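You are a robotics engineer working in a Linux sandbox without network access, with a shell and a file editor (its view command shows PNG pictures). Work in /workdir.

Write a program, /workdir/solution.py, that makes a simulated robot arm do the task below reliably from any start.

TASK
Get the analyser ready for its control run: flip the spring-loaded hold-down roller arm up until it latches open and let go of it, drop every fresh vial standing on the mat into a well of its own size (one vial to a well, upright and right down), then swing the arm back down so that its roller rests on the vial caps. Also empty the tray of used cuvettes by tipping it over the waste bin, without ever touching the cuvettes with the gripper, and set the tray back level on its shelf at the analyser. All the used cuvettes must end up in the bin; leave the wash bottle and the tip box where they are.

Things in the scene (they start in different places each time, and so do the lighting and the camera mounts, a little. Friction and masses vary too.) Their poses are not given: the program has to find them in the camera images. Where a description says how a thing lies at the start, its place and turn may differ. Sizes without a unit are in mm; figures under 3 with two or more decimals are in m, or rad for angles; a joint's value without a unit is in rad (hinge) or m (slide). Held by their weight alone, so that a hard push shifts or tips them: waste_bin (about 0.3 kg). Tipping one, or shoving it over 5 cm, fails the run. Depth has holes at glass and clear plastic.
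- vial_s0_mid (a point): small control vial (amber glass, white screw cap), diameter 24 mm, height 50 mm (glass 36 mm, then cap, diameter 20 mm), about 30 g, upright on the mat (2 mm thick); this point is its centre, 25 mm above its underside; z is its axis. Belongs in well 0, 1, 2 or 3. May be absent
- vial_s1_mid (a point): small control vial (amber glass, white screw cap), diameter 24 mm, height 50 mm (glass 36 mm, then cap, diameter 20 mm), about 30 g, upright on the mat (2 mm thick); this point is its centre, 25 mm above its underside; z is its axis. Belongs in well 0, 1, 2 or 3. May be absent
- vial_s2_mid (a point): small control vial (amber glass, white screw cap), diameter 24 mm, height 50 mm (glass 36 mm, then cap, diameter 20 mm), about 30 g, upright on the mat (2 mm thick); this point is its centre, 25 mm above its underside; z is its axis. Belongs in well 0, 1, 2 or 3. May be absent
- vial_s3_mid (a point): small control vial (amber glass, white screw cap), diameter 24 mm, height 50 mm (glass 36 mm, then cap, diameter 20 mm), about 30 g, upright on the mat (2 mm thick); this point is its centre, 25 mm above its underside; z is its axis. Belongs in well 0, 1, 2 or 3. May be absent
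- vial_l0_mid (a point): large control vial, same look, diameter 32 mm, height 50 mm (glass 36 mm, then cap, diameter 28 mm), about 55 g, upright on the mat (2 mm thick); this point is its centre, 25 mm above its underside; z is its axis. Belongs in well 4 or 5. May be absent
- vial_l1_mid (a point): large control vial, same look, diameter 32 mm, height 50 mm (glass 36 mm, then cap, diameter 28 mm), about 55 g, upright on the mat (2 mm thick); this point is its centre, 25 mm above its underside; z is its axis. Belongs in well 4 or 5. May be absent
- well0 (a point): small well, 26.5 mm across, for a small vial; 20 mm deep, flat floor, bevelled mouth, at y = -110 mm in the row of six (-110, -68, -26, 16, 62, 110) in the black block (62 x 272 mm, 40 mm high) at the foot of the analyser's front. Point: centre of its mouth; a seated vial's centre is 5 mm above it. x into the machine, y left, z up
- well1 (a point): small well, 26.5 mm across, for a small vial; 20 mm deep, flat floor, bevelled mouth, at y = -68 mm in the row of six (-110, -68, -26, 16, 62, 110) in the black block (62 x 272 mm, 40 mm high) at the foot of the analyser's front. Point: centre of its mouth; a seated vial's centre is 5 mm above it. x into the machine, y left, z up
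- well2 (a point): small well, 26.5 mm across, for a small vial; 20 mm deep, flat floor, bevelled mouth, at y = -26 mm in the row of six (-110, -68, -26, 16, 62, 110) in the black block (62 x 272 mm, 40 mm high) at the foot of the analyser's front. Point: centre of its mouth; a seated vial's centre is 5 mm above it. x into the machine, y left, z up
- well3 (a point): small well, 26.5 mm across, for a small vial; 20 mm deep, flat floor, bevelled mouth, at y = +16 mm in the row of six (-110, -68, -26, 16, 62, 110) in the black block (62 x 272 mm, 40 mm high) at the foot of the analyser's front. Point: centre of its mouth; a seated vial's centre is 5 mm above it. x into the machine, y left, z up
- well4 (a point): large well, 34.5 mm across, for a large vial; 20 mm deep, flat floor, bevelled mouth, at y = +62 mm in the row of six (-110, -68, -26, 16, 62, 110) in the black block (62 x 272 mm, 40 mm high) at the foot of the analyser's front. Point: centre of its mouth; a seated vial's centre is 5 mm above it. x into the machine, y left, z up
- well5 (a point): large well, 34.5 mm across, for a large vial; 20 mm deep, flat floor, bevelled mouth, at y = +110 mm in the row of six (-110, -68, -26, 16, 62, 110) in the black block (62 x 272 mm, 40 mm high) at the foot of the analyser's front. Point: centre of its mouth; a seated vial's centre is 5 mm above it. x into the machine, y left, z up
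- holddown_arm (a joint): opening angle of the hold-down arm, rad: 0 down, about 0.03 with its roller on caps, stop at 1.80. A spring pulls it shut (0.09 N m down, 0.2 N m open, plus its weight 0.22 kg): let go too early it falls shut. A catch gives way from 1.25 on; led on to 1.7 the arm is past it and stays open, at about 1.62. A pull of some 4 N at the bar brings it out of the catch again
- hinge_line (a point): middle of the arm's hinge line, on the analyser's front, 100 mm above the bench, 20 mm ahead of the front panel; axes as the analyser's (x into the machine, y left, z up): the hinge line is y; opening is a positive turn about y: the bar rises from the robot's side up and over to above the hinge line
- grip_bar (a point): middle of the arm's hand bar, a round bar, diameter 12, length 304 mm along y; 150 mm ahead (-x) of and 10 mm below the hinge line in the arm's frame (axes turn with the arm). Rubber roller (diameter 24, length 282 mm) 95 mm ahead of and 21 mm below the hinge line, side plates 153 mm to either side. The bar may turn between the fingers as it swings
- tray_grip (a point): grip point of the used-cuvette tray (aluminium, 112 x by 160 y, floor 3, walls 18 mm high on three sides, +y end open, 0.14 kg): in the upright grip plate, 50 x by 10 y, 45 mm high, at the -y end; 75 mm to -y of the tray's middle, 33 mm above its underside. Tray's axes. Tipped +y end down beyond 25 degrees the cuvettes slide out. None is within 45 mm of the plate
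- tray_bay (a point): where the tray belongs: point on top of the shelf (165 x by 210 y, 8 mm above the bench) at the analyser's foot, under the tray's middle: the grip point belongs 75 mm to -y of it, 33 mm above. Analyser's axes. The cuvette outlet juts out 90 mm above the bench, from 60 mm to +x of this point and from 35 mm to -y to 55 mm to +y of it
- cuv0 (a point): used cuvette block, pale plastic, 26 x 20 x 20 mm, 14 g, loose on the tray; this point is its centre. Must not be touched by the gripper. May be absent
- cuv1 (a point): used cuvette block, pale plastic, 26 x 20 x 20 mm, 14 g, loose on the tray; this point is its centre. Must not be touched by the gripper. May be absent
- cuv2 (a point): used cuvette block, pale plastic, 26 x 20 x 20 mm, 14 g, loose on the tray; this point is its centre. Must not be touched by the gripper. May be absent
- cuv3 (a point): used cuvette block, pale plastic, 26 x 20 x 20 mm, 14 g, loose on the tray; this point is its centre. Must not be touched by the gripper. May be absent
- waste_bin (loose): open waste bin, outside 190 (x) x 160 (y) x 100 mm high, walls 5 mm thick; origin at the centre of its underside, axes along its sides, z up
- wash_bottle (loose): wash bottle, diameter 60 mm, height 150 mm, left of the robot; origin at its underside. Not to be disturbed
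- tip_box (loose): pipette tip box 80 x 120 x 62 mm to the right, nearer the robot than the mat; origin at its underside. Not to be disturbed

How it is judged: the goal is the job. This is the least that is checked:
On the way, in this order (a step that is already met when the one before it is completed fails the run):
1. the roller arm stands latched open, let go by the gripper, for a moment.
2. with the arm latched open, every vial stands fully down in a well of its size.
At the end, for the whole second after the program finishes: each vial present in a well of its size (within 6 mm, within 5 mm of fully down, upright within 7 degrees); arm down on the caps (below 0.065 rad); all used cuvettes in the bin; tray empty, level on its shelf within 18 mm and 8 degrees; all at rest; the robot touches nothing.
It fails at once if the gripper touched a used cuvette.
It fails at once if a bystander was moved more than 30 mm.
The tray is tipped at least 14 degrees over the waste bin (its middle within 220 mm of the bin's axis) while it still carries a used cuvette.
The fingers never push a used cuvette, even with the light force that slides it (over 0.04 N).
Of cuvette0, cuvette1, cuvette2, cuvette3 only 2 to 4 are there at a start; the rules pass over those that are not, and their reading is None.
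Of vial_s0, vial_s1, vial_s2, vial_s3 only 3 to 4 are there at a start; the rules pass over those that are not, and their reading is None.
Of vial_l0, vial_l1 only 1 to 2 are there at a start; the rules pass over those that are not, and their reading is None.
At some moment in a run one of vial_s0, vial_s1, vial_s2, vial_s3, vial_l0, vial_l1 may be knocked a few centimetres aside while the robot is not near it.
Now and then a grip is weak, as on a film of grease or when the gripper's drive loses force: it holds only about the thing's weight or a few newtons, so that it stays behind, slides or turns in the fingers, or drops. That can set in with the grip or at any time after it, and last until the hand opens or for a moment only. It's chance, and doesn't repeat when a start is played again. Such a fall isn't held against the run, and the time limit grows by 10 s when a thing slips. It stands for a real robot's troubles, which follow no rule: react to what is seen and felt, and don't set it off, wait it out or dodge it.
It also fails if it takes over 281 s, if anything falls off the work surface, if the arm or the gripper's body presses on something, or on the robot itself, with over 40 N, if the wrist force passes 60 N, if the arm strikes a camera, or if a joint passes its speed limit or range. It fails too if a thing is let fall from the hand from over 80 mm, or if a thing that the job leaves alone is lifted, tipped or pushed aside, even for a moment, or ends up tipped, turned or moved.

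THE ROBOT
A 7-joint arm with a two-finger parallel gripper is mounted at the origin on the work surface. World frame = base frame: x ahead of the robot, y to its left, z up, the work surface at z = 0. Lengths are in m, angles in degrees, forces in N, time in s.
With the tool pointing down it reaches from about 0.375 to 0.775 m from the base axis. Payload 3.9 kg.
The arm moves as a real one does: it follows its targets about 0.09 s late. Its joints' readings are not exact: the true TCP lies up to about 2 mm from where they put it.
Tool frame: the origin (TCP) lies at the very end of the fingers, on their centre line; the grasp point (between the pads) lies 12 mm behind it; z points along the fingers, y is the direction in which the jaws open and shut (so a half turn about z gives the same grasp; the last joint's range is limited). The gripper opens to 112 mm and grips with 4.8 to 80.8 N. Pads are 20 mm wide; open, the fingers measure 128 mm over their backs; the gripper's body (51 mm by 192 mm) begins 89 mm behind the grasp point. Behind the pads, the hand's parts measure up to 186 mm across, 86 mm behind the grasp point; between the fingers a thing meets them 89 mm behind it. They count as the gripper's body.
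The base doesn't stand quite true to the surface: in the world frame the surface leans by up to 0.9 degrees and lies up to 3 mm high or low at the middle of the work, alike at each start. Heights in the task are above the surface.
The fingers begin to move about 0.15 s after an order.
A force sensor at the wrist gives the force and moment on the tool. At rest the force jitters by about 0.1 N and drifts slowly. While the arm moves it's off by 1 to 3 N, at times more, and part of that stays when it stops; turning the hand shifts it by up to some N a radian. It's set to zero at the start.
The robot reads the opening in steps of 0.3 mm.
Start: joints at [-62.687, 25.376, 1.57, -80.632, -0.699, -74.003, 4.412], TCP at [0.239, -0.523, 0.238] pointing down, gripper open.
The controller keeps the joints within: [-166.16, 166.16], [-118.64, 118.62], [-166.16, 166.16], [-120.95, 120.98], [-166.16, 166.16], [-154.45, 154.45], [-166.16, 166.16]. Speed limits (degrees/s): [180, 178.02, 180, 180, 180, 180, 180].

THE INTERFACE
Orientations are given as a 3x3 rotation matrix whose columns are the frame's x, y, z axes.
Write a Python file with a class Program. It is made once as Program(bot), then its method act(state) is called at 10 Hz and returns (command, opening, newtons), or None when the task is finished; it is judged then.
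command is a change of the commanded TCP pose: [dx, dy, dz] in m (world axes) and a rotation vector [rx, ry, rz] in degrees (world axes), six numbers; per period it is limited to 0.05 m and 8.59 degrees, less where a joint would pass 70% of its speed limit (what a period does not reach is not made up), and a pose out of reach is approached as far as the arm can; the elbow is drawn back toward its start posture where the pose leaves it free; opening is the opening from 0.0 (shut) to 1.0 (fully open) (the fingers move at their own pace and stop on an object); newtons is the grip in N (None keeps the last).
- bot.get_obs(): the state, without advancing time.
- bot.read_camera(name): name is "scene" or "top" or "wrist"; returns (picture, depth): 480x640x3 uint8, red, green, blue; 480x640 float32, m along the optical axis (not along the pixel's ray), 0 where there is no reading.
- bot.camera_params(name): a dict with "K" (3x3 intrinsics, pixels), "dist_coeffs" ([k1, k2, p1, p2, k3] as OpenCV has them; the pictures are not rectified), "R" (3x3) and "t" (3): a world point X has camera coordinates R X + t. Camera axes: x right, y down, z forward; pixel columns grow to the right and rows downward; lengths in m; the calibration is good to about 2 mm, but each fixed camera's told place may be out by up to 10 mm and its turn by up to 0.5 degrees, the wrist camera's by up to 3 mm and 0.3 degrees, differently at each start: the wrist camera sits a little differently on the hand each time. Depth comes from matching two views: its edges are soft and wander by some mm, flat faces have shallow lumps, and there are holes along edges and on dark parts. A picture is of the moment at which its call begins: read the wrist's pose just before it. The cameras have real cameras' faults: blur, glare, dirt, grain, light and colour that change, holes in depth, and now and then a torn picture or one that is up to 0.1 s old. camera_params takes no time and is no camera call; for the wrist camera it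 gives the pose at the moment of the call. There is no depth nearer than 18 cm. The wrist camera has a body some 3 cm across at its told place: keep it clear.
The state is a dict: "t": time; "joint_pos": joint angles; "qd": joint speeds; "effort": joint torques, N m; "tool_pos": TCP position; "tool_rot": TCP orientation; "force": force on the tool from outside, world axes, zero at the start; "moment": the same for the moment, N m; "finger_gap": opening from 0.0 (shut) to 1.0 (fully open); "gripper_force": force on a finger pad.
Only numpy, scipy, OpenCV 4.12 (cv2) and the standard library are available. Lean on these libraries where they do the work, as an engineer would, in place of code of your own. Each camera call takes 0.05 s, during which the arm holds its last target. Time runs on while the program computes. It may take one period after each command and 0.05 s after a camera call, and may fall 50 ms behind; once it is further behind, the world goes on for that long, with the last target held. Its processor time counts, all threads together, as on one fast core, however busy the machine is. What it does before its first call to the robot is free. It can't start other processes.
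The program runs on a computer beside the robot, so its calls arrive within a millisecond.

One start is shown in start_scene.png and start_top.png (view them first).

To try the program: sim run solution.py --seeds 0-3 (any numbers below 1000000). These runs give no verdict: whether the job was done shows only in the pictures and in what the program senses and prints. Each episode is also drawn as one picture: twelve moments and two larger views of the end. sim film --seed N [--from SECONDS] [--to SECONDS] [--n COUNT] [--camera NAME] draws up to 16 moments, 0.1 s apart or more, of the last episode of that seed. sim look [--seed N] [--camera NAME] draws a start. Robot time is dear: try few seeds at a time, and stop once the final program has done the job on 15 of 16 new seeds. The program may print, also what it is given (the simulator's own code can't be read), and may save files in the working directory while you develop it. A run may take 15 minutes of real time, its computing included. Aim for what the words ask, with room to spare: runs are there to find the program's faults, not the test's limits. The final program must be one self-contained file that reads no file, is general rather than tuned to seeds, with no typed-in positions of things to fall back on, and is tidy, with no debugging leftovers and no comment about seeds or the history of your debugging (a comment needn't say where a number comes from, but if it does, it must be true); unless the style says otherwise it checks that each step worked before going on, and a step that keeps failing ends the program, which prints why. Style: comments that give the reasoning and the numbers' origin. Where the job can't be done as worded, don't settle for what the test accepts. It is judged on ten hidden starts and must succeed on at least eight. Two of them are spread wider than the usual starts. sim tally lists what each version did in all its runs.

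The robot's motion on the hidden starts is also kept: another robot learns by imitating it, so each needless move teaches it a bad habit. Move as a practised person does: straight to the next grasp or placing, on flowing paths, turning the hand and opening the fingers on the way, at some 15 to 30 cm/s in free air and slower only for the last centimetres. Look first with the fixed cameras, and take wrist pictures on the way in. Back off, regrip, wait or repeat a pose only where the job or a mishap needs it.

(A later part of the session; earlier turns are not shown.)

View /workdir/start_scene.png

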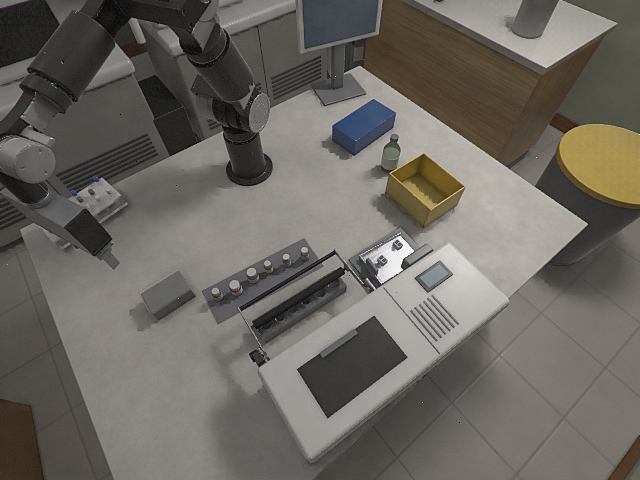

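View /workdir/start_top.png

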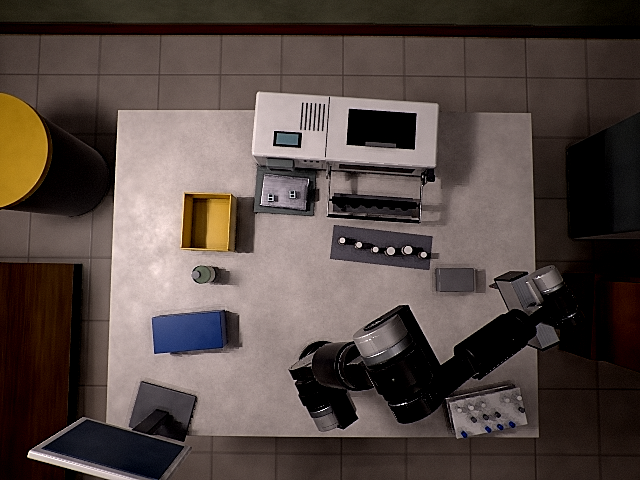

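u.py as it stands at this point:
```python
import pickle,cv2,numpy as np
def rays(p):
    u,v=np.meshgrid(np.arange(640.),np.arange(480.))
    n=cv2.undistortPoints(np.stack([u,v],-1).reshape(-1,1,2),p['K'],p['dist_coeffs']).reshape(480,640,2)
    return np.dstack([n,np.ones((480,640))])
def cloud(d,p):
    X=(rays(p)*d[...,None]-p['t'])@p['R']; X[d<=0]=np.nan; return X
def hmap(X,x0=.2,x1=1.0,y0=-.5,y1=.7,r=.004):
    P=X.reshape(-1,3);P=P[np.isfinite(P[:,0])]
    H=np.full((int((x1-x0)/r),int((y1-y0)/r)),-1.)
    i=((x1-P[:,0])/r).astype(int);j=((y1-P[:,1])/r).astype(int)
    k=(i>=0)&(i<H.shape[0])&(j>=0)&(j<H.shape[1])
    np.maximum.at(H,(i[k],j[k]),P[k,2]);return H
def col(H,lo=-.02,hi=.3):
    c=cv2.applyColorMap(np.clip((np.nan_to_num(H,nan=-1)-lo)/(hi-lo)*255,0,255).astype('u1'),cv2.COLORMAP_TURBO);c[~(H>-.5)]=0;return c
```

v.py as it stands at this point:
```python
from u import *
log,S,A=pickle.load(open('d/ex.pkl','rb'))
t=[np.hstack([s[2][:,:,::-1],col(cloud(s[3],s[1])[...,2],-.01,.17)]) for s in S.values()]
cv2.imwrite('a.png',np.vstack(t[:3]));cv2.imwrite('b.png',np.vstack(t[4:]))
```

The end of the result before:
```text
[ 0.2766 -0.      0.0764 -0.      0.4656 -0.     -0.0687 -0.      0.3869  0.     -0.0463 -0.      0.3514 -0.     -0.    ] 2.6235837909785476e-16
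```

```bash
cd /workdir; cat > v.py <<'E'
from u import *
C=[pickle.load(open(f'd/c{i}.pkl','rb')) for i in range(8)]
t=[]
for c in C:
    im=c['wrist'][0][0]
    t.append(cv2.resize(np.hstack([im[270:400,60:170],im[270:400,365:455]])[:,:,::-1],None,fx=2.2,fy=2.2,interpolation=cv2.INTER_CUBIC))
log,S,A=pickle.load(open('d/ex.pkl','rb'))
im=C[3]['wrist'][0][0];big=cv2.resize(np.hstack([im[270:400,60:170],im[270:400,365:455]])[:,:,::-1],None,fx=4.4,fy=4.4,interpolation=cv2.INTER_CUBIC)
b2=cv2.resize(S['tray2'][2][270:400,160:360,::-1],None,fx=4.4,fy=4.4,interpolation=cv2.INTER_CUBIC)
cv2.imwrite('a.png',np.vstack([np.hstack(t[:4]),np.hstack(t[4:]),np.hstack([big,b2])]))
for c in C:
    st=c['st'];p=c['wrist_p'];X=(cloud(c['wrist'][0][1],p)-st['tool_pos'])@st['tool_rot']
    for sg in(-1,1):
        k=(X[...,2]<.02)&(X[...,1]*sg>0)
        print(k.sum(),(np.percentile(X[k],[3,50,97],axis=0).T*1000).round(1).tolist(),end=' ')
    print()
E
python3 v.py
```

View /workdir/a.png

```text
1191 [[-10.8, 0.5, 7.9], [-63.4, -56.9, -55.7], [-24.1, -13.6, -2.8]] 347 [[4.6, 7.5, 8.4], [55.9, 59.5, 64.7], [-21.6, -12.3, 0.6]] 
1221 [[-11.5, 1.5, 8.5], [-66.3, -59.5, -58.2], [-24.6, -14.2, -0.9]] 366 [[5.8, 8.3, 9.2], [53.1, 56.7, 62.3], [-21.9, -12.4, 0.7]] 
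1279 [[-11.6, 1.0, 7.7], [-64.1, -57.2, -56.0], [-23.7, -13.3, -0.0]] 383 [[4.8, 7.1, 7.9], [55.6, 59.4, 64.7], [-21.9, -12.7, 1.5]] 
1152 [[-8.8, 2.5, 10.1], [-63.7, -57.3, -56.1], [-24.6, -14.2, -3.7]] 324 [[6.5, 9.6, 10.4], [54.9, 58.7, 63.8], [-21.8, -12.8, 5.1]] 
1297 [[-8.7, 2.8, 10.2], [-64.4, -57.5, -56.4], [-24.0, -12.4, 2.3]] 375 [[7.0, 9.8, 10.6], [55.1, 58.7, 64.7], [-21.3, -11.2, 7.2]] 
1223 [[-6.6, 5.0, 12.4], [-62.9, -56.5, -55.3], [-23.4, -13.0, -1.5]] 343 [[6.7, 11.3, 12.1], [55.7, 59.5, 65.7], [-20.9, -12.3, 3.2]] 
1135 [[-9.5, 2.0, 9.6], [-63.2, -56.8, -55.7], [-23.6, -13.9, -3.7]] 329 [[7.1, 9.2, 10.0], [55.8, 59.4, 65.1], [-21.2, -13.1, -0.3]] 
1231 [[-9.7, 1.9, 9.3], [-65.1, -58.3, -57.3], [-23.9, -13.8, -2.5]] 322 [[6.7, 8.8, 9.7], [54.4, 58.0, 63.1], [-20.7, -11.6, 1.5]]
```

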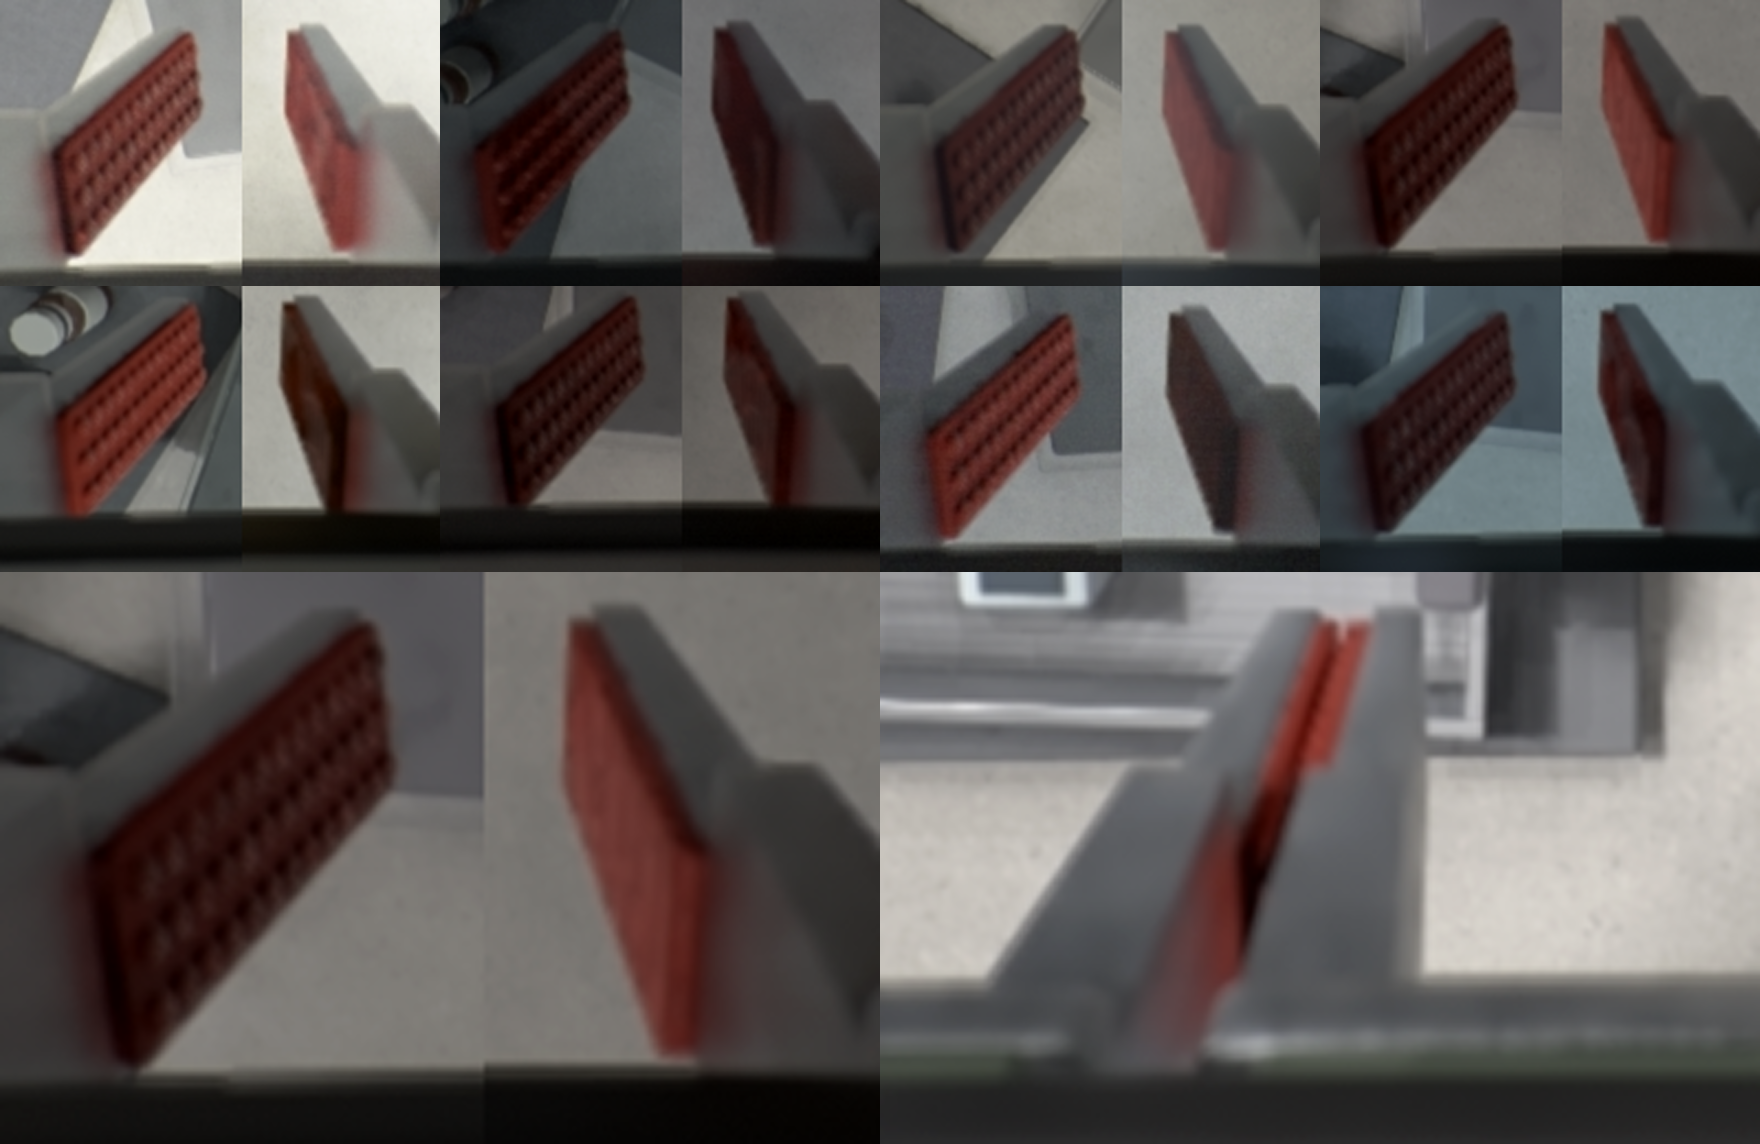

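```bash
cd /workdir; cat > solution.py <<'E'
"""Prepare the analyser: open the roller arm, load the vials, close the arm, empty the tray."""
from collections import namedtuple

import cv2
import numpy as np
from scipy import ndimage
from scipy.optimize import least_squares
from scipy.spatial.transform import Rotation
from scipy.special import expit

cv2.setNumThreads(1)

DT = 0.1
MAX_GAP = 0.112
HINGE_Z = 0.100
BAR = np.array([-0.150, -0.010])
ROLLER = np.array([-0.095, -0.021])
WELL_X = ROLLER[0]
WELL_Y = np.array([-0.110, -0.068, -0.026, 0.016, 0.062, 0.110])
WELL_DIA = np.array([0.0265] * 4 + [0.0345] * 2)
BLOCK_SIZE, BLOCK_Z, WELL_FLOOR = (0.062, 0.272), 0.040, 0.020
SMALL, LARGE, VIAL_HEIGHT, MAT_Z = 0.024, 0.032, 0.050, 0.002
BIN_SIZE, BIN_Z = (0.190, 0.160), 0.100
SHELF_Z, PLATE_HEIGHT, PLATE_SIZE = 0.008, 0.045, (0.050, 0.010)
LID_SIZE, LID_Z, LID_CENTRE = (0.213, 0.592), 0.150, np.array([0.126, 0.111])
BAY = np.array([-0.073, 0.313])

SHOULDER, HAND_LENGTH = np.array([0.0, 0.0, 0.277]), 0.351
NEAR_REACH, FAR_REACH = 0.44, 0.80
FAST, SLOW, LOOK_SPEED, ACCEL, TURN_RADIUS = 0.28, 0.04, 0.09, 0.7, 0.2
TILT = np.radians(10)
VIAL_GRIP_Z = 0.025

Vial = namedtuple("Vial", "xy dia")


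class Failure(Exception):
    pass


def turn2(angle):
    return np.array([[np.cos(angle), -np.sin(angle)], [np.sin(angle), np.cos(angle)]])


def pose(x, y, z, yaw=0.0, roll=0.0, tilt=0.0):
    return np.array([x, y, z, yaw, roll, tilt], float)


DOWN = np.diag([1.0, -1.0, -1.0])


def hand_rot(q):
    return Rotation.from_euler("ZXY", [q[3], q[4], -q[5]]).as_matrix() @ DOWN


def backed_off(q, distance):
    return q - np.r_[hand_rot(q)[:, 2] * distance, 0, 0, 0]


def raised(q, height):
    return q + pose(0, 0, height)


class Frame:
    def __init__(self, rot=np.eye(3), origin=np.zeros(3)):
        self.rot, self.origin = rot, origin

    def local(self, p):
        return (p - self.origin) @ self.rot

    def world(self, p):
        return p @ self.rot.T + self.origin

    def moved(self, x, y, yaw):
        return Frame(self.rot @ Rotation.from_euler("z", yaw).as_matrix(), self.world(np.array([x, y, 0])))

    def levelled(self, plane):
        a, b, c = plane
        return Frame(self.rot @ Rotation.from_rotvec([b, -a, 0]).as_matrix(), self.world(np.array([0, 0, c])))


class View:
    def __init__(self, rgb, depth, rays, rot, eye):
        self.rgb, self.rays, self.rot, self.eye = rgb, rays, rot, eye
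        self.depth = np.where(depth > 0, depth, np.nan)

    def set_frame(self, frame, shift=0.0):
        self.dirs = self.rays @ (self.rot.T @ frame.rot).astype(np.float32)
        self.origin = (frame.local(self.eye) + shift).astype(np.float32)
        self.points = self.origin + self.dirs * self.depth[..., None]
        self.x, self.y, self.z = np.moveaxis(self.points, -1, 0)
        return self

    def on_plane(self, z):
        return self.origin[:2] + self.dirs[..., :2] * ((z - self.origin[2]) / self.dirs[..., 2:])

    def bench_plane(self):
        p = self.points[::6, ::6].reshape(-1, 3)
        p = p[np.abs(p[:, 2]) < 0.03]
        if len(p) < 200:
            return None
        design = np.c_[p[:, :2], np.ones(len(p))]
        plane = np.array([0, 0, np.median(p[:, 2])])
        for band in (0.012, 0.006, 0.004, 0.003):
            near = np.abs(design @ plane - p[:, 2]) < band
            plane = np.linalg.lstsq(design[near], p[near, 2], rcond=None)[0]
        return plane


def box_distance(p, size):
    d = np.abs(p) - np.divide(size, 2)
    return np.linalg.norm(np.maximum(d, 0), axis=-1) + np.minimum(d.max(axis=-1), 0)


def block_distance(p):
    p = p - [WELL_X, 0]
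    wells = WELL_DIA / 2 + 0.001 - np.hypot(p[:, :1], p[:, 1:] - WELL_Y)
    return np.maximum(box_distance(p, BLOCK_SIZE), wells.max(axis=1))


def placed(p, where):
    return (p - where[:2]) @ turn2(where[2])


def fit_outline(xy, inside, distance, start, blurs):
    where = np.array(start, float)
    for blur in blurs:
        near = np.flatnonzero(np.abs(distance(placed(xy, where))) < 4 * blur)
        if len(near) < 30:
            return where, 1.0
        near = near[::len(near) // 2500 + 1]
        p, seen = xy[near], inside[near]
        fit = least_squares(lambda w: expit(-distance(placed(p, w)) / blur) - seen, where,
                            x_scale=[0.01, 0.01, 0.1], ftol=1e-4, max_nfev=8)
        where = fit.x
    return where, np.mean(np.abs(fit.fun) > 0.5)


def blobs(mask, least):
    labels, _ = ndimage.label(mask)
    for i, box in enumerate(ndimage.find_objects(labels), 1):
        rows, cols = np.nonzero(labels[box] == i)
        if len(rows) >= least:
            yield rows + box[0].start, cols + box[1].start


def tidy(mask, size=3):
    kernel = np.ones((size, size), np.uint8)
    closed = cv2.morphologyEx(mask.astype(np.uint8), cv2.MORPH_CLOSE, kernel)
    return cv2.morphologyEx(closed, cv2.MORPH_OPEN, kernel) > 0


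def find_analyser(view):
    bench = Frame()
    for _ in range(2):
        bench = bench.levelled(view.set_frame(bench).bench_plane())
    view.set_frame(bench)
    lid = tidy((np.abs(view.z - LID_Z) < 0.012) & (view.x > 0.4), 5)
    pixels = max(blobs(lid, 1000), key=lambda b: len(b[0]), default=None)
    if pixels is None:
        return None
    xy = view.on_plane(LID_Z)
    centre, _, angle = cv2.minAreaRect(xy[pixels])
    start = np.array([*centre, np.radians((angle + 45) % 90 - 45)])
    near = np.abs(box_distance(placed(xy, start), LID_SIZE)) < 0.05
    where, misfit = fit_outline(xy[near], lid[near], lambda p: box_distance(p, LID_SIZE), start, (0.008, 0.003))
    return bench.moved(*where).moved(*-LID_CENTRE, 0) if misfit < 0.25 else None


def find_bin(views):
    walls = []
    for view in views:
        red, green, blue = np.moveaxis(cv2.blur(view.rgb, (3, 3)).astype(np.float32), -1, 0)
        yellow = (blue < 0.55 * np.minimum(red, green)) & (red > 0.9 * green)
        mask = yellow & (view.z > 0.03) & (view.z < BIN_Z + 0.01) & (view.y > 0.2)
        pixels = max(blobs(cv2.dilate(mask.astype(np.uint8), np.ones((9, 9), np.uint8)), 200),
                     key=lambda b: len(b[0]), default=None)
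        if pixels is not None:
            walls.append(view.points[pixels][mask[pixels], :2])
    if not walls:
        return None
    xy = np.vstack(walls)
    centre = np.percentile(xy, [3, 97], axis=0).mean(axis=0)
    middle = np.subtract(BIN_SIZE, 0.005)
    fits = [least_squares(lambda w: box_distance(placed(xy[::3], w), middle), [*centre, yaw],
                          loss="soft_l1", f_scale=0.004, x_scale=[0.01, 0.01, 0.1], ftol=1e-3)
            for yaw in (-0.5, 0.0, 0.5, 1.5)]
    best = min(fits, key=lambda f: f.cost)
    return best.x if np.median(np.abs(best.fun)) < 0.008 else None


def in_vial_area(xy):
    return (xy[..., 0] > -0.45) & (xy[..., 0] < -0.135) & (np.abs(xy[..., 1] + 0.05) < 0.40)


def find_caps_from_afar(view):
    grey = cv2.cvtColor(view.rgb, cv2.COLOR_RGB2GRAY).astype(np.float32)
    spot = cv2.GaussianBlur(grey, (0, 0), 1.8)
    around = cv2.medianBlur(grey.astype(np.uint8), 21).astype(np.float32)
    xy = view.on_plane(MAT_Z + VIAL_HEIGHT)
    peaks = (spot == cv2.dilate(spot, np.ones((9, 9), np.uint8))) & (spot > 1.25 * around) & in_vial_area(xy)
    vials = []
    for row, col in np.argwhere(peaks):
        z = view.z[row - 2:row + 3, col - 2:col + 3]
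        if np.mean((z > 0.025) & (z < 0.065)) > 0.4:
            vials.append(Vial(xy[row, col].astype(float), None))
    return vials


def find_caps(view, top):
    mask = tidy(np.abs(view.z - top) < 0.006, 5)
    xy = view.on_plane(top)
    vials = []
    for pixels in blobs(mask, 150):
        outline = cv2.convexHull(xy[pixels])
        moments = cv2.moments(outline * 1000)
        dia = 2 * np.sqrt(moments["m00"] / np.pi) / 1000
        if 0.017 < dia < 0.034 and 2 * cv2.minEnclosingCircle(outline * 1000)[1] / 1000 < dia + 0.005:
            centre = np.array([moments["m10"], moments["m01"]]) / moments["m00"] / 1000
            vials.append(Vial(centre, SMALL if dia < 0.0255 else LARGE))
    return vials


def find_bar(view):
    rows, rhs = [], []
    for (x, z), radius in ((BAR, 0.006), (ROLLER, 0.012)):
        p = view.points[(np.abs(view.z - HINGE_Z - z - radius / 2) < 0.012) & (np.abs(view.y) < 0.115)]
        rows.append(p)
    p = rows[0]
    edges = np.arange(-0.20, -0.10, 0.002)
    counts = np.histogram(np.r_[p[:, 0], p[:, 0] - ROLLER[0] + BAR[0]], edges)[0]
    x = edges[np.argmax(ndimage.uniform_filter1d(counts, 7))] + 0.001
    slope = 0.0
    for band in (0.018, 0.011):
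        bar = p[np.abs(p[:, 0] - x - slope * p[:, 1]) < band]
        if len(bar) < 300:
            return None
        slope, x = np.polyfit(bar[:, 1], bar[:, 0], 1)
    return np.array([x - BAR[0], 0.0, -slope])


def find_block(view):
    xy = view.on_plane(BLOCK_Z)
    near = box_distance(xy - np.float32([WELL_X, 0]), BLOCK_SIZE) < 0.035
    if np.sum(near & (np.abs(view.z - 0.09) < 0.015) & (np.abs(view.y) < 0.12)) > 1500:
        return None
    top = tidy(np.abs(view.z - BLOCK_Z) < 0.004)
    near &= ~(view.z > BLOCK_Z + 0.006)
    if np.sum(top & near) < 3000:
        return None
    start = np.r_[np.percentile(xy[top & near], [2, 98], axis=0).mean(axis=0) - [WELL_X, 0], 0]
    where, misfit = fit_outline(xy[near][::2], top[near][::2], block_distance, start, (0.003, 0.001))
    return where if misfit < 0.3 else None


def find_plate(view):
    top = SHELF_Z + PLATE_HEIGHT
    xy = view.on_plane(top)
    near = box_distance(xy - np.float32(BAY - [0, 0.075]), (0.12, 0.08)) < 0
    mask = tidy(near & (np.abs(view.z - top) < 0.005))
    pixels = max(blobs(mask, 300), key=lambda b: len(b[0]), default=None)
    if pixels is None:
        return None
    p = xy[pixels]
    slope = np.polyfit(p[:, 0], p[:, 1], 1)[0]
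    where, misfit = fit_outline(xy[near], mask[near], lambda p: box_distance(p, PLATE_SIZE),
                                [*p.mean(axis=0), slope], (0.0015,))
    return where if misfit < 0.3 else None


def arm_point(part, angle):
    return turn2(-angle) @ part + [0, HINGE_Z]


def plan_path(start, legs, start_speed, end_speed):
    scale = np.array([1, 1, 1] + [TURN_RADIUS] * 3)
    corners = [start * scale] + [leg[0] * scale for leg in legs]
    points, limits = [corners[0]], [start_speed]
    for i, (_, speed, blend) in enumerate(legs, 1):
        here, corner = points[-1], corners[i]
        onward = corners[i + 1] - corner if i < len(legs) else np.zeros(6)
        length, next_length = np.linalg.norm(corner - here), np.linalg.norm(onward)
        before, after = min(blend, length), min(blend, 0.5 * next_length)
        if after < 1e-4:
            before = 0.0
        enter = corner + (here - corner) * before / max(length, 1e-9)
        line = np.linspace(here, enter, int((length - before) / 0.001) + 2)[1:]
        points += list(line)
        limits += [speed] * len(line)
        if before > 0:
            u = np.linspace(0, 1, int((before + after) / 0.001) + 2)[1:, None]
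            points += list((1 - u) ** 2 * enter + 2 * u * (1 - u) * corner + u ** 2 * (corner + onward * after / next_length))
            limits += [max(speed, legs[i][1])] * len(u)
    points, limits = np.array(points), np.array(limits)
    keep = np.r_[True, np.linalg.norm(np.diff(points, axis=0), axis=1) > 1e-7]
    points, limits = points[keep], limits[keep]
    if len(points) < 3:
        return [legs[-1][0]]
    step = np.linalg.norm(np.diff(points, axis=0), axis=1)
    heading = np.diff(points, axis=0) / step[:, None]
    bend = np.linalg.norm(np.diff(heading, axis=0), axis=1) / np.maximum(step[1:], 0.001)
    limits[1:-1] = np.minimum(limits[1:-1], np.maximum(np.sqrt(1.5 * ACCEL / (bend + 1e-9)), SLOW))
    limits[-1] = end_speed
    s = 2 * ACCEL * np.r_[0, np.cumsum(step)]
    speed = np.sqrt(np.minimum(np.minimum.accumulate(limits ** 2 - s) + s,
                               np.minimum.accumulate((limits ** 2 + s)[::-1])[::-1] - s).clip(0))
    t = np.r_[0, np.cumsum(2 * step / (speed[1:] + speed[:-1]))]
    ticks = np.linspace(0, t[-1], max(1, int(np.ceil(t[-1] / DT - 0.2))) + 1)[1:]
    return np.column_stack([np.interp(ticks, t, column) for column in points.T]) / scale


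def leg(q, speed=FAST, blend=0.03):
    return q, speed, blend


class Program:
    def __init__(self, bot):
        self.bot = bot
        self.rays = {}
        self.frame = Frame()
        self.camera_error = np.zeros(3)
        self.gap_order, self.grip = MAX_GAP, 20.0
        self.speed = 0.0
        self.job = self.run()

    def act(self, state):
        self.state = state
        try:
            command = next(self.job, None)
        except Failure as why:
            print(f"Stopped at {state['t']:.1f} s: {why}")
            return None
        return None if command is None else (command, self.gap_order / MAX_GAP, self.grip)

    def note(self, *text):
        print(f"{self.state['t']:6.1f} s", *text)

    # sensing
    @property
    def gap(self):
        return self.state["finger_gap"] * MAX_GAP

    @property
    def force(self):
        return self.state["force"] @ self.frame.rot

    @property
    def tcp(self):
        return self.frame.local(self.state["tool_pos"])

    @property
    def target(self):
        yaw, roll, pitch = Rotation.from_matrix(self.frame.rot.T @ self.rot @ DOWN).as_euler("ZXY")
        return pose(*self.frame.local(self.pos), yaw, roll, -pitch)

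    def picture(self, name):
        params = self.bot.camera_params(name)
        rgb, depth = self.bot.read_camera(name)
        if name not in self.rays:
            grid = np.dstack(np.meshgrid(*(np.arange(n, dtype=np.float32) for n in depth.shape[::-1])))
            flat = cv2.undistortPoints(grid.reshape(-1, 1, 2), params["K"], params["dist_coeffs"])
            self.rays[name] = np.dstack([flat.reshape(grid.shape), np.ones_like(depth)])
        eye = -params["R"].T @ params["t"]
        if name == "wrist":
            eye = eye - self.state["tool_rot"] @ self.camera_error
        return View(rgb, depth, self.rays[name], params["R"], eye)

    def wrist_view(self):
        view = self.picture("wrist").set_frame(self.frame)
        z = view.z[::4, ::4]
        z = z[np.abs(z) < 0.016]
        if len(z) > 200:
            axis = hand_rot(self.target)[:, 2]
            view.set_frame(self.frame, -axis * np.percentile(z, 35) / axis[2])
        return view

    def wrist_distance(self, q):
        return np.linalg.norm(self.frame.world(backed_off(q, HAND_LENGTH)[:3]) - SHOULDER)

    # moving
    def step(self, q, trim=False):
        pos, rot = self.frame.world(q[:3]), self.frame.rot @ hand_rot(q)
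        move, turn = pos - self.pos, Rotation.from_matrix(rot @ self.rot.T).as_rotvec()
        self.speed = np.hypot(np.linalg.norm(move), TURN_RADIUS * np.linalg.norm(turn)) / DT
        extra = np.zeros(6)
        if trim and np.linalg.norm(self.last_step[:3]) < 0.012 and np.linalg.norm(self.last_step[3:]) < 0.02:
            error = np.r_[self.pos - self.state["tool_pos"],
                          Rotation.from_matrix(self.rot @ self.state["tool_rot"].T).as_rotvec()] - 0.8 * self.last_step
            extra = 0.3 * error
            along = self.last_step[:3] / max(np.linalg.norm(self.last_step[:3]), 0.003)
            extra[:3] -= along * (along @ extra[:3])
        self.pos, self.rot, self.last_step = pos, rot, np.r_[move, turn]
        command = self.last_step + extra
        yield np.r_[command[:3], np.degrees(command[3:])]

    def move(self, *legs, end_speed=0.0, stop=None, trim=True):
        for q in plan_path(self.target, legs, self.speed, end_speed):
            yield from self.step(q, trim)
            if stop and stop():
                return False
        return True

    def hold(self, ticks, trim=False):
        for _ in range(ticks):
            yield from self.step(self.target, trim)

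    def look(self, q, measure, *before, blend=0.04):
        """Arrive along the hand's axis and take three wrist pictures over the last 27 mm before q."""
        first = backed_off(q, 2 * LOOK_SPEED * DT)
        yield from self.move(*before, leg(backed_off(first, 0.035), blend=0.025), leg(first, LOOK_SPEED * 1.4),
                             end_speed=LOOK_SPEED)
        results = []
        for ticks_left in (1, 0, None):
            results.append(measure())
            if ticks_left is not None:
                yield from self.step(backed_off(q, ticks_left * LOOK_SPEED * DT), True)
        return [r for r in results if r is not None]

    def close_on(self, width, newtons):
        self.gap_order, self.grip = 0.0, newtons
        for _ in range(20):
            last = self.gap
            yield from self.hold(1)
            if abs(self.gap - last) < 0.0005 and (self.state["gripper_force"] > 2 or self.gap < 0.002):
                break
        return abs(self.gap - width) < 0.0025

    def let_go(self, gap):
        self.gap_order = gap
        for _ in range(15):
            yield from self.hold(1)
            if self.gap > gap - 0.003:
                break

    # job
    def run(self):
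        self.pos, self.rot, self.last_step = self.state["tool_pos"], self.state["tool_rot"], np.zeros(6)
        self.survey()
        yield from self.open_arm()
        yield from self.load_vials()
        yield from self.close_arm()
        yield from self.empty_tray()
        self.note("done")

    def survey(self):
        hand = Frame(self.state["tool_rot"], self.state["tool_pos"])
        wrist = self.picture("wrist").set_frame(hand)
        tips = wrist.points[(wrist.z < 0.02) & (np.abs(np.abs(wrist.y) - 0.06) < 0.012)]
        left, right = tips[tips[:, 1] < 0], tips[tips[:, 1] > 0]
        if min(len(left), len(right)) > 100:
            self.camera_error = np.array([np.percentile(right[:, 0], 97) - 0.010,
                                          np.mean([np.percentile(side[:, 1], [3, 97]) for side in (left, right)]), 0])
        views = [self.picture(name) for name in ("top", "scene")]
        frames = [find_analyser(view) for view in views]
        for view, frame in zip(views, frames):
            view.set_frame(frame)
        self.bin = find_bin(views)
        self.vials = find_caps_from_afar(views[0])
        bench = Frame().levelled(wrist.set_frame(Frame()).bench_plane())
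        self.frame = bench.moved(*np.mean([[*bench.local(f.origin)[:2], np.arctan2(f.rot[1, 0], f.rot[0, 0])]
                                           for f in frames], axis=0))
        self.note("survey", self.camera_error, self.frame.origin, self.bin, [v.xy.round(3) for v in self.vials])

    def measure_frame(self, find):
        view = self.picture("wrist").set_frame(self.frame)
        plane = view.bench_plane()
        if plane is None:
            return None
        where = find(view.set_frame(self.frame.levelled(plane)))
        return None if where is None else np.r_[plane, where]

    def refine_frame(self, results):
        self.note("refine", np.round(results, 4))
        best = np.median(results, axis=0)
        self.frame = self.frame.levelled(best[:3]).moved(*best[3:])

    @staticmethod
    def bar_pose(angle):
        x, z = arm_point(BAR, angle)
        return pose(x, 0, z - 0.015, -np.pi / 2)

    def swing(self, start, end):
        rest = self.force
        give = 0.0
        ticks = int(abs(end - start) / 0.075)
        for u in np.linspace(0, 1, ticks + 1)[1:]:
            angle = start + (end - start) * (1 - np.cos(np.pi * u)) / 2
            x, z = (arm_point(BAR, angle) - [0, HINGE_Z]) / np.linalg.norm(BAR)
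            pull = (self.force - rest) @ [x, 0, z]
            give += np.clip(0.0001 * (pull - np.clip(pull, -4, 4)), -0.001, 0.001)
            yield from self.step(self.bar_pose(angle) + give * pose(x, 0, z))
            if self.gap < 0.007:
                return False
        return True

    def open_arm(self):
        self.gap_order = 0.040
        results = yield from self.look(raised(self.bar_pose(0), 0.07), lambda: self.measure_frame(find_bar))
        self.refine_frame(results)
        grasp = self.bar_pose(0)
        yield from self.move(leg(raised(grasp, 0.035), 0.15), leg(grasp, 0.1))
        ok = yield from self.close_on(0.012, 15)
        self.note("bar", ok, self.gap)
        ok = yield from self.swing(0, 1.72)
        self.note("swung", ok, self.gap)
        yield from self.let_go(0.046)
        above = raised(self.target, 0.045)
        results = yield from self.look(pose(-0.15, 0, 0.16, tilt=TILT), lambda: self.measure_frame(find_block),
                                       leg(above, blend=0.015), leg(above + pose(-0.09, 0, 0, 0.7), blend=0.06))
        self.refine_frame(results)

    def vial_grasp(self, vial):
        others = np.array([v.xy for v in self.vials if v is not vial]).reshape(-1, 2)
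        best = None
        for yaw in np.radians(np.arange(-110, 111, 5)):
            q = pose(*vial.xy, MAT_Z + VIAL_GRIP_Z, yaw, 0, TILT)
            p = (others - vial.xy) @ turn2(yaw)
            room = np.min(box_distance(p, (0.024, (vial.dia or LARGE) + 0.032)), initial=1) - LARGE / 2
            cost = abs(yaw) + 200 * max(0, NEAR_REACH - self.wrist_distance(q)) + 300 * max(0, 0.003 - room)
            if best is None or cost < best[0]:
                best = cost, q
        return best[1]

    def load_vials(self):
        free = list(range(6))
        before = []
        while self.vials:
            vial = min(self.vials, key=lambda v: v.xy[1])
            grasp = self.vial_grasp(vial)
            self.gap_order = 0.044
            results = yield from self.look(backed_off(grasp, 0.10),
                                           lambda: find_caps(self.wrist_view(), MAT_Z + VIAL_HEIGHT), *before)
            seen = [min(r, key=lambda v: np.linalg.norm(v.xy - vial.xy)) for r in results if r]
            self.note("vial", vial, seen, np.degrees(grasp[3]))
            self.vials = [v for v in self.vials if v is not vial]
            vial = Vial(np.median([v.xy for v in seen], axis=0), np.median([v.dia for v in seen]))
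            grasp[:2] = vial.xy
            self.gap_order = vial.dia + 0.010
            yield from self.move(leg(backed_off(grasp, 0.05), 0.2), leg(grasp, 0.12))
            ok = yield from self.close_on(vial.dia, 15)
            offset = (vial.xy - self.tcp[:2]) @ turn2(grasp[3])
            self.note("grip", ok, self.gap, offset, self.tcp[2])
            well = next(i for i in free if (WELL_DIA[i] > 0.03) == (vial.dia == LARGE))
            free.remove(well)
            seat = pose(WELL_X - offset[0], WELL_Y[well], WELL_FLOOR + VIAL_GRIP_Z + 0.001, tilt=TILT)
            yield from self.move(leg(raised(grasp, 0.083)), leg(raised(seat, 0.064)), leg(raised(seat, 0.024), 0.1),
                                 end_speed=SLOW)
            rest = self.force
            self.note("mouth", (self.tcp - seat[:3]).round(4))
            ok = yield from self.move(leg(seat, SLOW), stop=lambda: self.force[2] - rest[2] > 6, trim=False)
            self.note("seat", ok, (self.tcp - seat[:3]).round(4), (self.force - rest).round(1))
            yield from self.let_go(vial.dia + 0.008)
            before = [leg(backed_off(seat, 0.11), blend=0.06)]

    def close_arm(self):
        here = self.target
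        grasp = self.bar_pose(1.62)
        yield from self.move(leg(backed_off(here, 0.05)), end_speed=0.2)
        self.gap_order = 0.046
        yield from self.move(leg(backed_off(here, 0.13), blend=0.06), leg(pose(-0.07, here[1] / 3, 0.29, -0.9), blend=0.05),
                             leg(raised(grasp, 0.055), blend=0.025), leg(grasp, 0.1))
        ok = yield from self.close_on(0.012, 15)
        self.note("bar", ok, self.gap)
        ok = yield from self.swing(1.62, 0.04)
        self.note("swung", ok, self.gap)
        yield from self.let_go(0.036)

    def empty_tray(self):
        grip_z = SHELF_Z + 0.012
        home = pose(BAY[0], BAY[1] - 0.075, grip_z, tilt=TILT)
        results = yield from self.look(backed_off(home, 0.125), lambda: find_plate(self.wrist_view()),
                                       leg(raised(self.target, 0.10), blend=0.06))
        self.note("plate", results)
        x, y, yaw = np.median(results, axis=0)
        grasp = pose(x, y, grip_z, yaw, 0, TILT)
        self.gap_order = 0.028
        yield from self.move(leg(backed_off(grasp, 0.06), 0.2), leg(grasp, 0.12))
        ok = yield from self.close_on(0.010, 70)
        self.note("plate", ok, self.gap)
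        lip = np.array([0, 0.155, -0.012])

        def tipped(yaw, angle):
            rot = Rotation.from_euler("ZX", [yaw, -angle]).as_matrix()
            edge = np.r_[self.bin[:2] - turn2(yaw) @ [0, 0.030], BIN_Z + 0.022 - 0.02 * angle]
            return pose(*(edge - rot @ lip), yaw, -angle, TILT)

        top = np.radians(35)
        yaw = min(np.radians(np.arange(-20, 91, 5)),
                  key=lambda a: abs(a) + 100 * max(0, self.wrist_distance(tipped(a, top)) - FAR_REACH))
        self.note("tip", np.degrees(yaw), self.wrist_distance(tipped(yaw, top)))
        carry = tipped(yaw, 0)[2]
        yield from self.move(leg(raised(grasp, 0.02), 0.1, 0.015), leg(pose(x - 0.035, y, 0.07, grasp[3], 0, TILT), 0.2),
                             leg(pose(x - 0.035, y, carry + 0.005, grasp[3], 0, TILT), 0.2, 0.02), leg(tipped(yaw, 0), 0.22),
                             *[leg(tipped(yaw, a), 0.14) for a in np.linspace(0, top, 5)[1:]], trim=False)
        yield from self.hold(7)
        self.picture("wrist")
        yield from self.move(leg(raised(tipped(yaw, top / 2), 0.01)), leg(pose(home[0] - 0.035, home[1] + 0.02, carry + 0.015, tilt=TILT), blend=0.025),
                             leg(pose(home[0] - 0.035, home[1], 0.08, tilt=TILT)), leg(raised(home, 0.025), 0.15, 0.015), leg(raised(home, 0.008), 0.1),
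                             end_speed=SLOW)
        rest = self.force
        ok = yield from self.move(leg(home, 0.03), stop=lambda: self.force[2] - rest[2] > 4, trim=False)
        yield from self.let_go(0.028)
        yield from self.move(leg(backed_off(self.target, 0.12)))
        yield from self.hold(2)
        self.picture("wrist")
E
cat > devtail.py <<'E'

import pickle as _pk, time as _tm, traceback as _tb
np.set_printoptions(suppress=True, precision=4, linewidth=200)
_P = Program
class Program(_P):
    def __init__(s, bot):
        super().__init__(bot); s._log=[]; s._pics=[]
    def picture(s, name):
        st=s.bot.get_obs(); v=super().picture(name)
        s._pics.append(dict(name=name,t=st['t'],st=st,rgb=v.rgb,depth=v.depth,rot=v.rot,eye=v.eye,frame=(s.frame.rot,s.frame.origin)))
        return v
    def act(s, st):
        t0=_tm.process_time()
        try: r=super().act(st)
        except Exception: print(_tb.format_exc()); r=None
        s._log.append(dict(st=st,tcp=s.tcp,q=s.target,f=s.force,go=s.gap_order,grip=s.grip,cpu=_tm.process_time()-t0))
        if r is None:
            fin={n:s.bot.read_camera(n)[0] for n in('top','scene')}
            fn='d/r%d.pkl'%(_tm.time_ns()//1000%10**9); _pk.dump(dict(log=s._log,pics=s._pics,rays=s.rays,fin=fin),open(fn,'wb')); print('LOG',fn)
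        return r
E
cat > run.sh <<'E'
#!/bin/bash
# usage: run.sh seeds [extra tail]
cat solution.py devtail.py $2 > dev.py
sim run dev.py --seeds $1 > out.txt 2>&1
awk '/^seed [0-9]+:/{s=$2;sub(":","",s)} /LOG/{system("mv "$2" d/s"s".pkl")}' out.txt
cat out.txt >> all.txt; cat out.txt
E
chmod +x run.sh
cat > t1.py <<'E'
import pickle,time,numpy as np,solution as S
np.set_printoptions(suppress=True,precision=4,linewidth=200)
class Bot:
    def __init__(s,c):s.c=c
    def camera_params(s,n):return s.c[n+'_p']
    def read_camera(s,n):return s.c[n][0]
for i in range(8):
    c=pickle.load(open(f'd/c{i}.pkl','rb'));p=S.Program(Bot(c));p.state=c['st'];t=time.process_time();p.survey();print(len(p.vials),time.process_time()-t)
    for n in('top','scene'):
        v=p.picture(n);f=S.find_analyser(v);print('   ',n,f.origin,np.degrees(np.arctan2(f.rot[1,0],f.rot[0,0])).round(2),S.find_bin([v.set_frame(f)]),len(S.find_caps_from_afar(v)))
E
python3 t1.py
```

```text
Traceback (most recent call last):
  File "/workdir/t1.py", line 8, in <module>
    c=pickle.load(open(f'd/c{i}.pkl','rb'));p=S.Program(Bot(c));p.state=c['st'];t=time.process_time();p.survey();print(len(p.vials),time.process_time()-t)
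                                                                                                      ~~~~~~~~^^
  File "/workdir/solution.py", line 456, in survey
    view.set_frame(frame)
    ~~~~~~~~~~~~~~^^^^^^^
  File "/workdir/solution.py", line 88, in set_frame
    self.dirs = self.rays @ (self.rot.T @ frame.rot).astype(np.float32)
                                          ^^^^^^^^^
AttributeError: 'NoneType' object has no attribute 'rot'
```

```bash
cd /workdir; cat > v.py <<'E'
import pickle,time,numpy as np,solution as S,cv2
from u import col
exec(open('t1.py').read().split('for i in')[0])
T=[]
for i in (0,4):
  c=pickle.load(open(f'd/c{i}.pkl','rb'));p=S.Program(Bot(c));p.state=c['st'];r=[]
  for n in('top','scene'):
    v=p.picture(n);print(S.find_analyser(v));r.append(col(v.z,-.02,.2))
  T.append(np.hstack(r))
cv2.imwrite('a.png',np.vstack(T))
E
python3 v.py
```

View /workdir/a.png

```text
<solution.Frame object at 0x7fae20176450>
None
None
None
```

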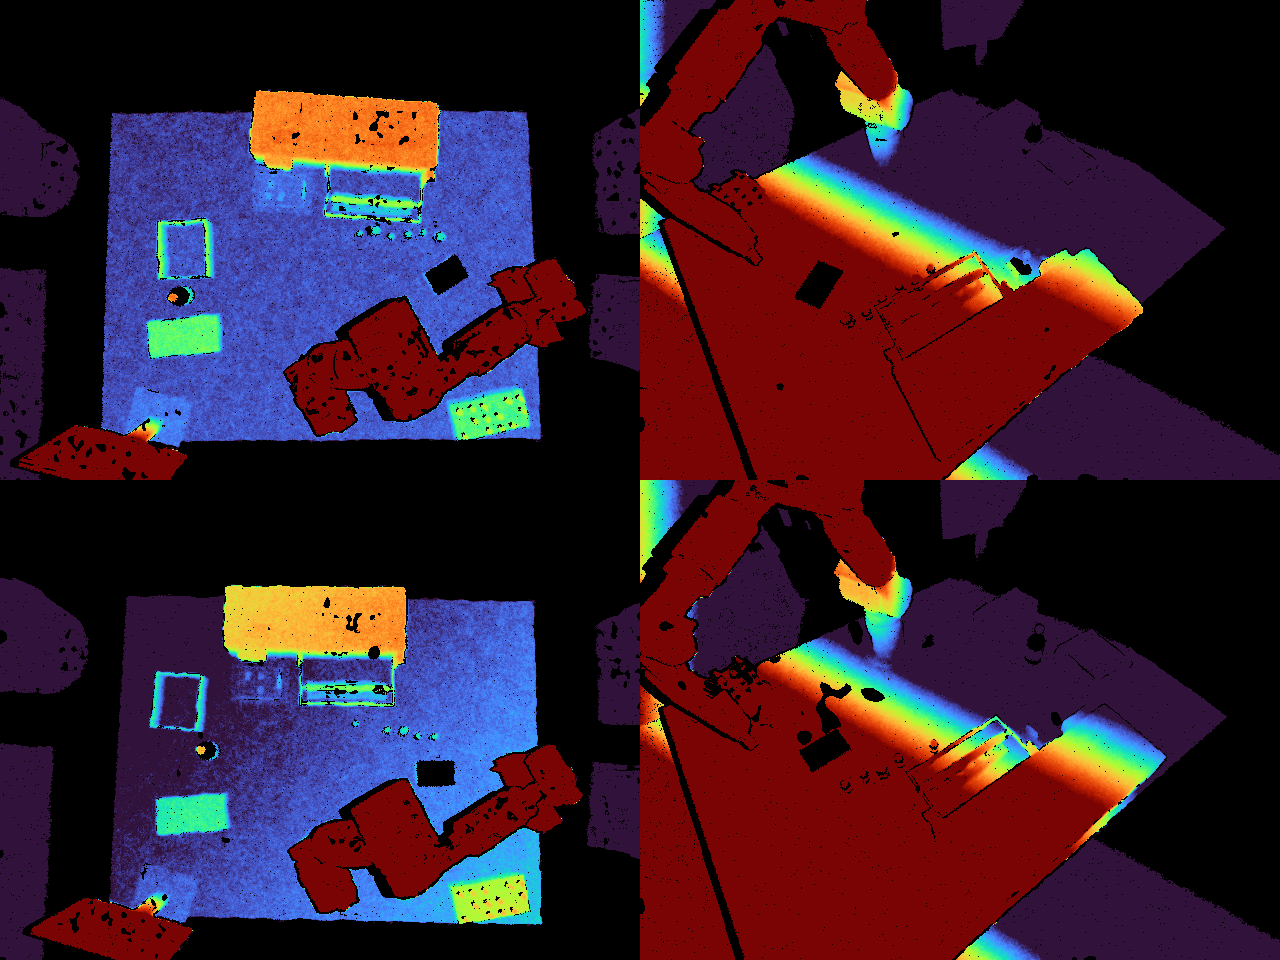

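```bash
cd /workdir; sed -i 's/self.rays @ (self.rot.T @ frame.rot)/self.rays @ (self.rot @ frame.rot)/' solution.py; python3 t1.py
```

```text
   0.0 s survey [-0.0016  0.0004  0.    ] [ 0.6541 -0.1828  0.0026] [-0.2972  0.6103  0.1246] [array([-0.183, -0.021]), array([-0.177, -0.186]), array([-0.197,  0.035]), array([-0.188, -0.129]), array([-0.199, -0.072]), array([-0.187, -0.24 ])]
6 0.770406956
    top [ 0.6557 -0.1795 -0.0007] -4.69 [-0.2953  0.6076  0.1378] 6
    scene [ 0.6524 -0.1861  0.0069] -4.58 [-0.2987  0.6127  0.1124] 6
   0.0 s survey [-0.0008 -0.0023  0.    ] [ 0.6628 -0.1433  0.002 ] [-0.2491  0.5281  0.0562] [array([-0.264, -0.212]), array([-0.261, -0.109]), array([-0.267, -0.167]), array([-0.26 ,  0.003])]
4 0.823844732
    top [ 0.6536 -0.1342 -0.0029] 4.48 [-0.2458  0.5253  0.0638] 4
    scene [ 0.6721 -0.1523 -0.0087] 4.25 [-0.2559  0.5307  0.0735] 4
   0.0 s survey [-0.0021  0.0001  0.    ] [ 0.6496 -0.1769 -0.0022] [-0.2749  0.603  -0.0664] [array([-0.194,  0.124]), array([-0.212,  0.01 ]), array([-0.212, -0.044]), array([-0.221, -0.1  ])]
4 0.795972581
    top [ 0.6514 -0.1782  0.009 ] -3.57 [-0.2687  0.6    -0.0547] 4
    scene [ 0.6477 -0.1757 -0.0058] -3.64 [-0.2775  0.607  -0.0584] 4
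   0.0 s survey [ 0.0004 -0.0003  0.    ] [ 0.6332 -0.1566  0.003 ] [-0.0735  0.5265  0.0409] [array([-0.188,  0.118]), array([-0.191,  0.006]), array([-0.201,  0.06 ]), array([-0.2  , -0.045]), array([-0.2  , -0.103]), array([-0.217, -0.154])]
6 0.7428049010000004
    top [ 0.629  -0.1587  0.0044] 0.99 [-0.0708  0.5233  0.0397] 6
    scene [ 0.6375 -0.1545 -0.0047] 1.06 [-0.0767  0.5283  0.0417] 6
   0.0 s survey [ 0.0006 -0.0003  0.    ] [ 0.6426 -0.069  -0.0004] [-0.1482  0.5754 -0.0735] [array([-0.21 , -0.028]), array([-0.233, -0.137]), array([-0.233, -0.195]), array([-0.253, -0.243]), array([-0.252, -0.301])]
5 0.7817219419999999
    top [ 0.6388 -0.0679 -0.0095] -0.04 [-0.1419  0.5751 -0.0638] 5
    scene [ 0.6465 -0.0701  0.0073] 0.28 [-0.152   0.5756 -0.0858] 5
   0.0 s survey [0.0021 0.0008 0.    ] [ 0.662  -0.1605  0.0001] [-0.2698  0.5753 -0.132 ] [array([-0.216, -0.213]), array([-0.23 , -0.049]), array([-0.232, -0.103]), array([-0.248,  0.063]), array([-0.247,  0.009])]
5 0.7988879859999996
    top [ 0.6575 -0.1563 -0.006 ] -2.0 [-0.2641  0.574  -0.1397] 5
    scene [ 0.6666 -0.1647  0.0023] -1.36 [-0.2701  0.5761 -0.1257] 5
   0.0 s survey [-0.      0.0005  0.    ] [ 0.6461 -0.1027  0.0039] [-0.1749  0.6194  0.0009] [array([-0.158, -0.29 ]), array([-0.16 , -0.344]), array([-0.19 , -0.236]), array([-0.201, -0.188]), array([-0.216, -0.131]), array([-0.22, -0.08])]
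6 0.8568597540000003
    top [ 0.6398 -0.1039  0.0003] -0.45 [-0.1712  0.6188 -0.0045] 6
    scene [ 0.6524 -0.1014  0.0016] -0.64 [-0.178   0.6201  0.0066] 6
   0.0 s survey [-0.0003 -0.0012  0.    ] [ 0.6549 -0.152   0.0008] [-0.1988  0.5664  0.0265] [array([-0.17, -0.27]), array([-0.177, -0.216]), array([-0.197, -0.157]), array([-0.221, -0.054]), array([-0.218, -0.107]), array([-0.231, -0.001])]
6 0.8395589999999995
    top [ 0.6544 -0.1533  0.0019] -2.0 [-0.1948  0.5655  0.0362] 6
    scene [ 0.6555 -0.1507 -0.0017] -2.64 [-0.2019  0.5691  0.0332] 6
```

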